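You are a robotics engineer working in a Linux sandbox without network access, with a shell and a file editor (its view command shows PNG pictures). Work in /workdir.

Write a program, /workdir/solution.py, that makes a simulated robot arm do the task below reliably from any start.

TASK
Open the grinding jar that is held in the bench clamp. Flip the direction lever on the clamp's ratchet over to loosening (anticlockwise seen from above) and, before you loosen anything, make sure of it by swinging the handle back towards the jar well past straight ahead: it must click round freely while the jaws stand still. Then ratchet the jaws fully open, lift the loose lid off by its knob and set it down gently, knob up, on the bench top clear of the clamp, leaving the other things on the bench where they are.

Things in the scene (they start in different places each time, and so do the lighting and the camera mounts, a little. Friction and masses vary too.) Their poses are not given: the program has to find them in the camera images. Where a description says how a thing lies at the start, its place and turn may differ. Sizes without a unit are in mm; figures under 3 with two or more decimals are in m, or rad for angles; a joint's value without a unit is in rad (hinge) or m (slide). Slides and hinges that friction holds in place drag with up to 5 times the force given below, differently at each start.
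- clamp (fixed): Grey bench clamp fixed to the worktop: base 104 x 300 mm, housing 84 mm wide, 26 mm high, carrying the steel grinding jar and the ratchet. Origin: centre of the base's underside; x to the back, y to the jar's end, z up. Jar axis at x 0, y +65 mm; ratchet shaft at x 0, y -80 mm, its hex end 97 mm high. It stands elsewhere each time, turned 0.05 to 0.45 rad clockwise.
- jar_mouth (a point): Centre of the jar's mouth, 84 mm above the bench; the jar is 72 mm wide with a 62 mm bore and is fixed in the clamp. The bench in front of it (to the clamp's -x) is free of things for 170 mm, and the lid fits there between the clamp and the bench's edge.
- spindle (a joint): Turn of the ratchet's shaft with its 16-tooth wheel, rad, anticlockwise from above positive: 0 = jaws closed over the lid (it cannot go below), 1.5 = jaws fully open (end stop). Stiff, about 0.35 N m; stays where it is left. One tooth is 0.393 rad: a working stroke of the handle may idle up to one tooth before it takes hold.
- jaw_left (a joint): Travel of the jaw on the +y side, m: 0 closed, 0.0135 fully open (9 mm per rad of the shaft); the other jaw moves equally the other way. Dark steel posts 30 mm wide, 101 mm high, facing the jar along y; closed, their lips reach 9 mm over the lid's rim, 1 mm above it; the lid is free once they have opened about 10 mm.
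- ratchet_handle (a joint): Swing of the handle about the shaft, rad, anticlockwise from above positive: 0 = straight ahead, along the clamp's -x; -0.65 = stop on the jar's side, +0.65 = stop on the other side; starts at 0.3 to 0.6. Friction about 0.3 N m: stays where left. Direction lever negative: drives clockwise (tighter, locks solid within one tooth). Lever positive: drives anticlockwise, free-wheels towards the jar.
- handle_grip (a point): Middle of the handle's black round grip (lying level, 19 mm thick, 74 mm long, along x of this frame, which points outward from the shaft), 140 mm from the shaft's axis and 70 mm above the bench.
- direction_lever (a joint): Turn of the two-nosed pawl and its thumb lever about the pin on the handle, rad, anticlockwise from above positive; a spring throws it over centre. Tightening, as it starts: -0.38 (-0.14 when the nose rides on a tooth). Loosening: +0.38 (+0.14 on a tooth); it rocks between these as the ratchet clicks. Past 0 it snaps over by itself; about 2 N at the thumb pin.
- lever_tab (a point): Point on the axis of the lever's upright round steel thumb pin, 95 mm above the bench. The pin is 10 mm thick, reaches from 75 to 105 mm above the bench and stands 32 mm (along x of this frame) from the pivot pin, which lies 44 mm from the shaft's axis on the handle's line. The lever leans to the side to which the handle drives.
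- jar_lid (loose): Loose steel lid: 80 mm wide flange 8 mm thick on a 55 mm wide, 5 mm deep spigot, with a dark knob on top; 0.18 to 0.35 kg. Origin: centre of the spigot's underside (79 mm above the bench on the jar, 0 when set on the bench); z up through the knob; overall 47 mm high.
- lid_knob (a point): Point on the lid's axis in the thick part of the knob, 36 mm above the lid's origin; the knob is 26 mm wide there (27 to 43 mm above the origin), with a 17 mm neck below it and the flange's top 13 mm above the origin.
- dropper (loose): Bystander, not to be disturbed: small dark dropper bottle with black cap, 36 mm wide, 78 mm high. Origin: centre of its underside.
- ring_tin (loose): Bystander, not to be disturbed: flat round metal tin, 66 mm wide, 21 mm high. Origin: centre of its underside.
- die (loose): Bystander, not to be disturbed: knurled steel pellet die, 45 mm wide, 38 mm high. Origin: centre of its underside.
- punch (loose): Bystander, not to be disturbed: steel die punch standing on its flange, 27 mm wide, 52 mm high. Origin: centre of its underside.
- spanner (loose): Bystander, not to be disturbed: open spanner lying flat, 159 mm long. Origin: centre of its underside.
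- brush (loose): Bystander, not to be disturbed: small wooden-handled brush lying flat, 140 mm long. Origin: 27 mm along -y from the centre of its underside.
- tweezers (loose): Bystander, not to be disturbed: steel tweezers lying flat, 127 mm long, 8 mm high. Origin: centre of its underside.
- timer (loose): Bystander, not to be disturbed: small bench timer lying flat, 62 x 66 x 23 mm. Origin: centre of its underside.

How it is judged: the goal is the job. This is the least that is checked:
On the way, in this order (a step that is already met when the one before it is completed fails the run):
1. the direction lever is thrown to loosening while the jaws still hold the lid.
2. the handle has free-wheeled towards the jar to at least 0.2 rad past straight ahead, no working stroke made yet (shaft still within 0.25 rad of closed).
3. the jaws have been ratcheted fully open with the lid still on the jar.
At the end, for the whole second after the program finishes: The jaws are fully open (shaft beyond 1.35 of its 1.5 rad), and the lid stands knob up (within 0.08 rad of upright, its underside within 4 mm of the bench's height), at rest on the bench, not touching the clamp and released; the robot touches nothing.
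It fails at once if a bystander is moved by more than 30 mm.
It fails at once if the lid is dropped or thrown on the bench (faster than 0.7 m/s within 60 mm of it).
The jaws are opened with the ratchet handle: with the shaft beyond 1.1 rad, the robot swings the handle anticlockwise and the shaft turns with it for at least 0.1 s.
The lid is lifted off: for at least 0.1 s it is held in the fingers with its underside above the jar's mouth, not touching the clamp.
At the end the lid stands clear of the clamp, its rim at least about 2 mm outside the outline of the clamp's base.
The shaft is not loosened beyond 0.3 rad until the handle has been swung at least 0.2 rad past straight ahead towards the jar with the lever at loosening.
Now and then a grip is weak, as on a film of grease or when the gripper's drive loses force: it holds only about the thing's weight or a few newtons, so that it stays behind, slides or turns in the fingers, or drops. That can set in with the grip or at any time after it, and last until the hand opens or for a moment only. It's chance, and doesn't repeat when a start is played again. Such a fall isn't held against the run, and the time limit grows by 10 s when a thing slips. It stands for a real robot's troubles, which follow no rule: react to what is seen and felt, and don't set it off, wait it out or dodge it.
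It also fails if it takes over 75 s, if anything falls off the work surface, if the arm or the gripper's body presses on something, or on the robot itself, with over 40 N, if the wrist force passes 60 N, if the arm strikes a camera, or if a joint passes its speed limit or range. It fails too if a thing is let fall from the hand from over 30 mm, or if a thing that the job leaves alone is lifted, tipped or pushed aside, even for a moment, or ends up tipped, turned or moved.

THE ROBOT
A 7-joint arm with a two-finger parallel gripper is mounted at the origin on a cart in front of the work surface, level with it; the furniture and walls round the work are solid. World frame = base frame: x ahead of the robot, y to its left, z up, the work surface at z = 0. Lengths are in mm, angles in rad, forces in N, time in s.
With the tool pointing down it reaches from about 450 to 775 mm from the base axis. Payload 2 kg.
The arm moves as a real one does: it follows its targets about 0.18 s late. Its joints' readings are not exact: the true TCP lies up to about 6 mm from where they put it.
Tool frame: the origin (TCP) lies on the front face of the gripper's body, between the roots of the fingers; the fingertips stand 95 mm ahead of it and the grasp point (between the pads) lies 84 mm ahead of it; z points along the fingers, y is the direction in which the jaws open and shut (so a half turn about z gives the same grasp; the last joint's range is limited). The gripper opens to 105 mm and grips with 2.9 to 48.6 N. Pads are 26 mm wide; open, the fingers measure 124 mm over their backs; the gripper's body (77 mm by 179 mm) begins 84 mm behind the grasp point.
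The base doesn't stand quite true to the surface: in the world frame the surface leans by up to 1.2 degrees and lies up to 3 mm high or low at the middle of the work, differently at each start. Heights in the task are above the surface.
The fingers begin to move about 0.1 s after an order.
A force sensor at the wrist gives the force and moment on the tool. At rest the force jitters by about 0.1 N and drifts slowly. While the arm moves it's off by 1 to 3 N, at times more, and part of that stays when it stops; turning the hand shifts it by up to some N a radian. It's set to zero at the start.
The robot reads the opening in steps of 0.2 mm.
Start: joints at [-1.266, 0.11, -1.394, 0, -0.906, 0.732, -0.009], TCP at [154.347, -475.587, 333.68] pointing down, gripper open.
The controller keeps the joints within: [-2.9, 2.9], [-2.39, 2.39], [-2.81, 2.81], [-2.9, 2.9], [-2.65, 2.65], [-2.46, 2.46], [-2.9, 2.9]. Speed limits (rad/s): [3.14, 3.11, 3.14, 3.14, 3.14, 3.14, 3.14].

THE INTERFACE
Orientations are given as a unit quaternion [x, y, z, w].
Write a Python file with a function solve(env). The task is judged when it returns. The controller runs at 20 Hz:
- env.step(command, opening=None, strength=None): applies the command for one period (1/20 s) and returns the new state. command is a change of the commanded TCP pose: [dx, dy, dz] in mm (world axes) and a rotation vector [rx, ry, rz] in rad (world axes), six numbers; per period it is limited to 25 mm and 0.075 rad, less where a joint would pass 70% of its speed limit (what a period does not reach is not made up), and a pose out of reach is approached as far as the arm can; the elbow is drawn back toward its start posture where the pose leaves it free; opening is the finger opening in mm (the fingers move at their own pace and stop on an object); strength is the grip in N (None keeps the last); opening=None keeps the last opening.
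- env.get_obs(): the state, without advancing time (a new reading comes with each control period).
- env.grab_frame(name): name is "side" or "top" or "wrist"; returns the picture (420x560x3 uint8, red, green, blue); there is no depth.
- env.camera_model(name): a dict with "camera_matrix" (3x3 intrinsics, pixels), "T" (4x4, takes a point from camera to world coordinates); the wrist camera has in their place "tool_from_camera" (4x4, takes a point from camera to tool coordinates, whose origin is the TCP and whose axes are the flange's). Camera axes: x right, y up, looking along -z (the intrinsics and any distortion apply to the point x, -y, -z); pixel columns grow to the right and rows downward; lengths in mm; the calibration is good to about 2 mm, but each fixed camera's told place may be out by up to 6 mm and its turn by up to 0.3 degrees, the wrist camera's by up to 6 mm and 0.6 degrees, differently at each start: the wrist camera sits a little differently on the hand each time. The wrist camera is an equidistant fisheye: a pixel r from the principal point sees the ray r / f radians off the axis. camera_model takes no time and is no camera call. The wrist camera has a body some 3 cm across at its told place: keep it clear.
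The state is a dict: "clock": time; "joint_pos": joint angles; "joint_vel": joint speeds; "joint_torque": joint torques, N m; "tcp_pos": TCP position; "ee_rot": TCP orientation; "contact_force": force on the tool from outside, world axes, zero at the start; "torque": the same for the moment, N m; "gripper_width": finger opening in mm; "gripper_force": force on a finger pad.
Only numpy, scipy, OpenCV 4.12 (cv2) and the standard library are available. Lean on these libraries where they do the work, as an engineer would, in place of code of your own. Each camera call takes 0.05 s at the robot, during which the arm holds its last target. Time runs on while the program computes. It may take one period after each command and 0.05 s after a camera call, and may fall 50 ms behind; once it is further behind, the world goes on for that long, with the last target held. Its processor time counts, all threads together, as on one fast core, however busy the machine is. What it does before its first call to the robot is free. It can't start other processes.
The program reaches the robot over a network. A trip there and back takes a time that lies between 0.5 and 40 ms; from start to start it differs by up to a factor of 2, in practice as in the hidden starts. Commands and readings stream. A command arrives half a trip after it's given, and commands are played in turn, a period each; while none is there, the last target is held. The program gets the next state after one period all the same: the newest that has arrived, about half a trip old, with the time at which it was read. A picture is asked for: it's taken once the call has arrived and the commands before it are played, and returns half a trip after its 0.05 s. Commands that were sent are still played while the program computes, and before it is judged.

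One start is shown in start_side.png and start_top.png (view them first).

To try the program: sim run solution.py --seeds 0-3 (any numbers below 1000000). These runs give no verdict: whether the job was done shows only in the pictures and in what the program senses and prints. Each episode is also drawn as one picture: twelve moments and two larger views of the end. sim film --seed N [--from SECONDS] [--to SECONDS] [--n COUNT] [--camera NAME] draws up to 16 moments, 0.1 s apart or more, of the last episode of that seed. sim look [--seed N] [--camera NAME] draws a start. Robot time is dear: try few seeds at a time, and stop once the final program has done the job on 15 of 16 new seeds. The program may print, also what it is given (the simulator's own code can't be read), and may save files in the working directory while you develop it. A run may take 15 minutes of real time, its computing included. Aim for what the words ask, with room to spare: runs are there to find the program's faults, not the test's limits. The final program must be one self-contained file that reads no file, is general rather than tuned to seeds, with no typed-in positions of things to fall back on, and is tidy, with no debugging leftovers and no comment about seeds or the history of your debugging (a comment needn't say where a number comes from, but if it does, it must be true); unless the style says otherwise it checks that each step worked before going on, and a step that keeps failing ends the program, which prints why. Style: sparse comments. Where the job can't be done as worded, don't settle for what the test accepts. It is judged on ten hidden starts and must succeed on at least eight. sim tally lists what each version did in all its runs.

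View /workdir/start_side.png

View /workdir/start_top.png

```bash
cd /workdir; ls -la; sim --help; sim run --help; sim look --help; sim film --help; nproc; python3 -V
```

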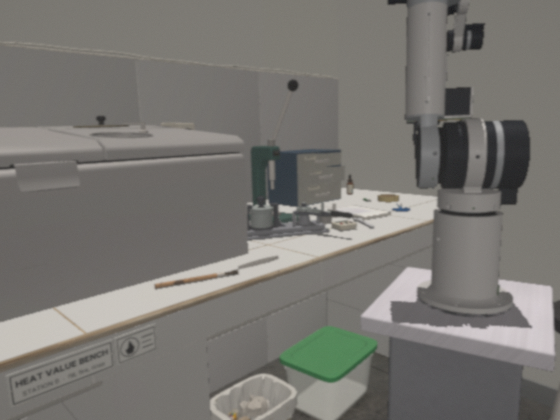

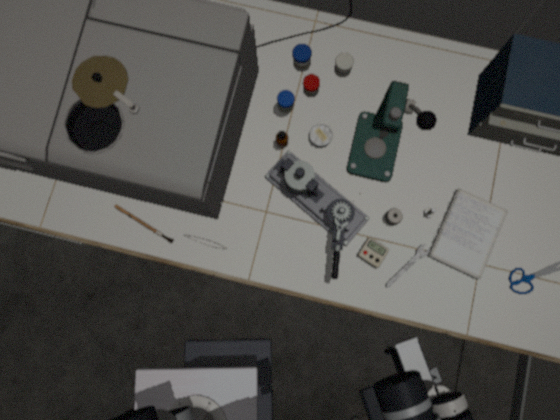

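```text
total 668
drwxr-xr-x  3 agent agent   4096 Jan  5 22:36 .
drwxr-xr-x 23 root  root    4096 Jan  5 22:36 ..
drwxr-xr-x  2 agent agent   4096 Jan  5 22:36 pics
-rw-r--r--  1 agent agent 277744 Jan  1  1970 start_side.png
-rw-r--r--  1 agent agent 390047 Jan  1  1970 start_top.png
usage: sim [-h] {run,look,film,tally} ...

positional arguments:
  {run,look,film,tally}

options:
  -h, --help            show this help message and exit
usage: sim run [-h] [--seeds SEEDS] [--film] program

positional arguments:
  program

options:
  -h, --help     show this help message and exit
  --seeds SEEDS
  --film
usage: sim look [-h] [--seed SEED] [--camera CAMERA]

options:
  -h, --help       show this help message and exit
  --seed SEED
  --camera CAMERA
usage: sim film [-h] [--seed SEED] [--from START] [--to STOP] [--n N]
                [--camera CAMERA]

options:
  -h, --help       show this help message and exit
  --seed SEED
  --from START
  --to STOP
  --n N
  --camera CAMERA
4
Python 3.13.15
```

```bash
cd /workdir; mkdir -p d; cat > p0.py <<'E'
import numpy as np, cv2, pickle, os
def solve(env):
    n=len([f for f in os.listdir('d') if f.startswith('s')])
    o=env.get_obs()
    d={'obs':o}
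    for c in ('side','top','wrist'):
        d[c]=env.grab_frame(c); d[c+'_m']=env.camera_model(c)
    if n==0:
        print(o)
        for c in ('side','top','wrist'): print(d[c+'_m'])
    import time
    pickle.dump(d,open('d/s%d.pkl'%(int(abs(d['top_m']['T'][0][3])*1000)),'wb'))
    print(int(abs(d['top_m']['T'][0][3])*1000))
E
time sim run p0.py --seeds 0-7; ls d pics; sim look --seed 1 --camera wrist; python3 -c "import cv2,scipy,matplotlib"
```

```text
seed 0: ran (1.51 s)
  peaks (forces smoothed over 0.04 s; joint_speed as a share of its limit): {'wrist_N': 0.02, 'joint_speed': 0.0}
  printed:
    {'clock': 0.0, 'joint_pos': array([-1.26589814e+00,  1.10641447e-01, -1.39455518e+00,  7.89539430e-05,
           -9.06113784e-01,  7.31710857e-01, -8.89780975e-03]), 'joint_vel': array([-8.57022629e-04, -3.51216469e-04, -3.98286215e-04, -3.98481839e-05,
            2.08694303e-05,  1.56183643e-03,  8.74947386e-05]), 'joint_torque': array([-1.10354058e-01, -2.98847013e+01,  2.05915929e+01, -5.65988360e-01,
            1.54462897e+00, -5.36501620e-02,  1.20712430e-02]), 'tcp_pos': array([ 154.32566226, -475.43095399,  333.08259199]), 'ee_rot': array([ 5.87929923e-01,  8.08911549e-01,  4.56745741e-04, -5.50611033e-04]), 'contact_force': array([0., 0., 0.]), 'torque': array([-0.00201315, -0.00130218, -0.0030281 ]), 'gripper_force': 0.0, 'gripper_width': 105.241}
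    {'camera_matrix': array([[437.83453505,   0.        , 281.8878112 ],
           [  0.        , 437.83453505, 213.47997264],
           [  0.        ,   0.        ,   1.        ]]), 'T': array([[-8.59315682e-01,  7.48537818e-02, -5.05938208e-01,
            -1.25976824e+02],
           [-5.11029324e-01, -1.65566686e-01,  8.43467073e-01,
             8.72533073e+02],
           [-2.06298121e-02,  9.83353743e-01,  1.80526527e-01,
             3.34815931e+02],
           [ 0.00000000e+00,  0.00000000e+00,  0.00000000e+00,
             1.00000000e+00]])}
    {'camera_matrix': array([[506.79534896,   0.        , 280.54982813],
           [  0.        , 506.79534896, 203.01370063],
           [  0.        ,   0.        ,   1.        ]]), 'T': array([[ 2.59088595e-03,  9.84068123e-01, -1.77772934e-01,
             3.35992702e+02],
           [-9.99958225e-01,  9.91223941e-04, -9.08656791e-03,
            -2.39515614e+02],
           [-8.76558905e-03,  1.77789049e-01,  9.84029582e-01,
             1.39043965e+03],
           [ 0.00000000e+00,  0.00000000e+00,  0.00000000e+00,
             1.00000000e+00]])}
    {'camera_matrix': array([[344.48232673,   0.        , 275.66841569],
           [  0.        , 344.48232673, 210.81914624],
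           [  0.        ,   0.        ,   1.        ]]), 'tool_from_camera': array([[ 4.79521388e-04, -9.68184615e-01, -2.50236529e-01,
            -7.46074033e+01],
           [-9.99999878e-01, -4.33872763e-04, -2.37584799e-04,
            -2.16490709e+01],
           [ 1.21455133e-04,  2.50236612e-01, -9.68184705e-01,
            -8.36099656e+01],
           [ 0.00000000e+00,  0.00000000e+00,  0.00000000e+00,
             1.00000000e+00]])}
    335992
seed 1: ran (1.57 s)
  peaks (forces smoothed over 0.04 s; joint_speed as a share of its limit): {'wrist_N': 0.02, 'joint_speed': 0.0}
  printed:
    {'clock': 0.0, 'joint_pos': array([-1.26591082e+00,  1.10650517e-01, -1.39455709e+00,  6.76017105e-05,
           -9.06110157e-01,  7.31711888e-01, -8.90028666e-03]), 'joint_vel': array([-8.72505963e-04, -2.79523656e-05,  5.96932151e-04,  6.17007095e-04,
            6.59697212e-04,  5.28729330e-04,  2.53153952e-04]), 'joint_torque': array([ 3.23081127e-01, -3.01572868e+01,  2.05784800e+01, -4.81395147e-01,
            1.53259756e+00, -3.76789555e-02,  1.15997941e-02]), 'tcp_pos': array([ 154.3164432 , -475.43487417,  333.07754039]), 'ee_rot': array([ 5.87934350e-01,  8.08908328e-01,  4.54691228e-04, -5.57344417e-04]), 'contact_force': array([0., 0., 0.]), 'torque': array([ 0.00298816, -0.00683678,  0.00202273]), 'gripper_force': 0.0, 'gripper_width': 105.241}
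    {'camera_matrix': array([[437.83453505,   0.        , 281.8878112 ],
           [  0.        , 437.83453505, 213.47997264],
           [  0.        ,   0.        ,   1.        ]]), 'T': array([[-8.68409108e-01,  1.05941862e-01, -4.84398538e-01,
            -1.02747579e+02],
           [-4.95791968e-01, -1.70784910e-01,  8.51482730e-01,
             8.81561884e+02],
           [ 7.47970497e-03,  9.79596262e-01,  2.00836295e-01,
             3.52316202e+02],
           [ 0.00000000e+00,  0.00000000e+00,  0.00000000e+00,
             1.00000000e+00]])}
    {'camera_matrix': array([[506.79534896,   0.        , 280.54982813],
           [  0.        , 506.79534896, 203.01370063],
           [  0.        ,   0.        ,   1.        ]]), 'T': array([[-1.90176797e-02,  9.90316452e-01, -1.37519646e-01,
             3.58219924e+02],
           [-9.99805556e-01, -1.81194823e-02,  7.78041874e-03,
            -2.33212401e+02],
           [ 5.21329189e-03,  1.37640872e-01,  9.90468481e-01,
             1.38646473e+03],
           [ 0.00000000e+00,  0.00000000e+00,  0.00000000e+00,
             1.00000000e+00]])}
    {'camera_matrix': array([[344.48232673,   0.        , 275.66841569],
           [  0.        , 344.48232673, 210.81914624],
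           [  0.        ,   0.        ,   1.        ]]), 'tool_from_camera': array([[ 4.79521388e-04, -9.68184615e-01, -2.50236529e-01,
            -7.46067088e+01],
           [-9.99999878e-01, -4.33872763e-04, -2.37584799e-04,
            -2.16558336e+01],
           [ 1.21455133e-04,  2.50236612e-01, -9.68184705e-01,
            -8.36157324e+01],
           [ 0.00000000e+00,  0.00000000e+00,  0.00000000e+00,
             1.00000000e+00]])}
    358219
seed 2: ran (1.56 s)
  peaks (forces smoothed over 0.04 s; joint_speed as a share of its limit): {'wrist_N': 0.02, 'joint_speed': 0.0}
  printed:
    {'clock': 0.0, 'joint_pos': array([-1.26589073e+00,  1.10641411e-01, -1.39455823e+00,  8.09839482e-05,
           -9.06115838e-01,  7.31717134e-01, -8.89979702e-03]), 'joint_vel': array([ 0.00032137,  0.00026444,  0.00097961, -0.00031304,  0.00021894,
            0.00054669, -0.00015818]), 'joint_torque': array([-2.12354627e-01, -2.98229013e+01,  1.76621081e+01, -5.82396314e-01,
            1.55337002e+00, -5.54422442e-02, -1.92266353e-03]), 'tcp_pos': array([ 154.32890991, -475.42676506,  333.08104068]), 'ee_rot': array([ 5.87926064e-01,  8.08914349e-01,  4.60931739e-04, -5.54565375e-04]), 'contact_force': array([0., 0., 0.]), 'torque': array([ 0.00075256,  0.00392615, -0.00213833]), 'gripper_force': 0.0, 'gripper_width': 105.241}
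    {'camera_matrix': array([[437.83453505,   0.        , 281.8878112 ],
           [  0.        , 437.83453505, 213.47997264],
           [  0.        ,   0.        ,   1.        ]]), 'T': array([[-8.55065653e-01,  6.76890499e-02, -5.14082601e-01,
            -1.04634486e+02],
           [-5.17299985e-01, -1.79324618e-01,  8.36805477e-01,
             8.71358702e+02],
           [-3.55450984e-02,  9.81458544e-01,  1.88349866e-01,
             3.50307957e+02],
           [ 0.00000000e+00,  0.00000000e+00,  0.00000000e+00,
             1.00000000e+00]])}
    {'camera_matrix': array([[506.79534896,   0.        , 280.54982813],
           [  0.        , 506.79534896, 203.01370063],
           [  0.        ,   0.        ,   1.        ]]), 'T': array([[-2.89905217e-02,  9.83772643e-01, -1.77061955e-01,
             3.16593304e+02],
           [-9.99341646e-01, -3.23908490e-02, -1.63434063e-02,
            -2.61835663e+02],
           [-2.18133831e-02,  1.76471581e-01,  9.84064001e-01,
             1.41038234e+03],
           [ 0.00000000e+00,  0.00000000e+00,  0.00000000e+00,
             1.00000000e+00]])}
    {'camera_matrix': array([[344.48232673,   0.        , 275.66841569],
           [  0.        , 344.48232673, 210.81914624],
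           [  0.        ,   0.        ,   1.        ]]), 'tool_from_camera': array([[ 4.79521388e-04, -9.68184615e-01, -2.50236529e-01,
            -7.46036790e+01],
           [-9.99999878e-01, -4.33872763e-04, -2.37584799e-04,
            -2.16558487e+01],
           [ 1.21455133e-04,  2.50236612e-01, -9.68184705e-01,
            -8.36186033e+01],
           [ 0.00000000e+00,  0.00000000e+00,  0.00000000e+00,
             1.00000000e+00]])}
    316593
seed 3: ran (1.53 s)
  peaks (forces smoothed over 0.04 s; joint_speed as a share of its limit): {'wrist_N': 0.02, 'joint_speed': 0.0}
  printed:
    {'clock': 0.0, 'joint_pos': array([-1.26588519e+00,  1.10654504e-01, -1.39456039e+00,  8.70533519e-05,
           -9.06105691e-01,  7.31708826e-01, -8.89941250e-03]), 'joint_vel': array([ 0.00035879,  0.00042334, -0.0008366 , -0.00032756,  0.00049818,
           -0.000543  ,  0.00018244]), 'joint_torque': array([-4.25073112e-01, -3.03407663e+01,  1.76396507e+01, -6.42145145e-01,
            1.50807012e+00, -2.37483281e-02,  1.47913605e-02]), 'tcp_pos': array([ 154.33499526, -475.43040362,  333.07421746]), 'ee_rot': array([ 5.87923817e-01,  8.08915983e-01,  4.62410608e-04, -5.51477746e-04]), 'contact_force': array([0., 0., 0.]), 'torque': array([-0.00198875, -0.00276473, -0.00422775]), 'gripper_force': 0.0, 'gripper_width': 105.241}
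    {'camera_matrix': array([[437.83453505,   0.        , 281.8878112 ],
           [  0.        , 437.83453505, 213.47997264],
           [  0.        ,   0.        ,   1.        ]]), 'T': array([[-8.45934121e-01,  1.03527356e-01, -5.23141998e-01,
            -1.33002896e+02],
           [-5.33202472e-01, -1.46687708e-01,  8.33173356e-01,
             8.71778220e+02],
           [ 9.51773350e-03,  9.83750376e-01,  1.79289180e-01,
             3.24830096e+02],
           [ 0.00000000e+00,  0.00000000e+00,  0.00000000e+00,
             1.00000000e+00]])}
    {'camera_matrix': array([[506.79534896,   0.        , 280.54982813],
           [  0.        , 506.79534896, 203.01370063],
           [  0.        ,   0.        ,   1.        ]]), 'T': array([[-1.21998503e-02,  9.83486341e-01, -1.80570708e-01,
             3.08946732e+02],
           [-9.99868135e-01, -1.39342343e-02, -8.33960041e-03,
            -2.50760505e+02],
           [-1.07179976e-02,  1.80445155e-01,  9.83526650e-01,
             1.39978774e+03],
           [ 0.00000000e+00,  0.00000000e+00,  0.00000000e+00,
             1.00000000e+00]])}
    {'camera_matrix': array([[344.48232673,   0.        , 275.66841569],
           [  0.        , 344.48232673, 210.81914624],
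           [  0.        ,   0.        ,   1.        ]]), 'tool_from_camera': array([[ 4.79521388e-04, -9.68184615e-01, -2.50236529e-01,
            -7.46042642e+01],
           [-9.99999878e-01, -4.33872763e-04, -2.37584799e-04,
            -2.16504641e+01],
           [ 1.21455133e-04,  2.50236612e-01, -9.68184705e-01,
            -8.36140001e+01],
           [ 0.00000000e+00,  0.00000000e+00,  0.00000000e+00,
             1.00000000e+00]])}
    308946
seed 4: ran (1.51 s)
  peaks (forces smoothed over 0.04 s; joint_speed as a share of its limit): {'wrist_N': 0.01, 'joint_speed': 0.0}
  printed:
    353714
seed 5: ran (1.52 s)
  peaks (forces smoothed over 0.04 s; joint_speed as a share of its limit): {'wrist_N': 0.01, 'joint_speed': 0.0}
  printed:
    312422
seed 6: ran (1.53 s)
  peaks (forces smoothed over 0.04 s; joint_speed as a share of its limit): {'wrist_N': 0.03, 'joint_speed': 0.0}
  printed:
    339827
seed 7: ran (1.52 s)
  peaks (forces smoothed over 0.04 s; joint_speed as a share of its limit): {'wrist_N': 0.02, 'joint_speed': 0.0}
  printed:
    323678
8 run
d:
s308946.pkl
s312422.pkl
s316593.pkl
s323678.pkl
s335992.pkl
s339827.pkl
s353714.pkl
s358219.pkl

pics:
picture: /workdir/pics/look_1.png

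real	0m8.495s
user	0m0.021s
sys	0m0.000s
Traceback (most recent call last):
  File "<string>", line 1, in <module>
    import cv2,scipy,matplotlib
ModuleNotFoundError: No module named 'matplotlib'
```

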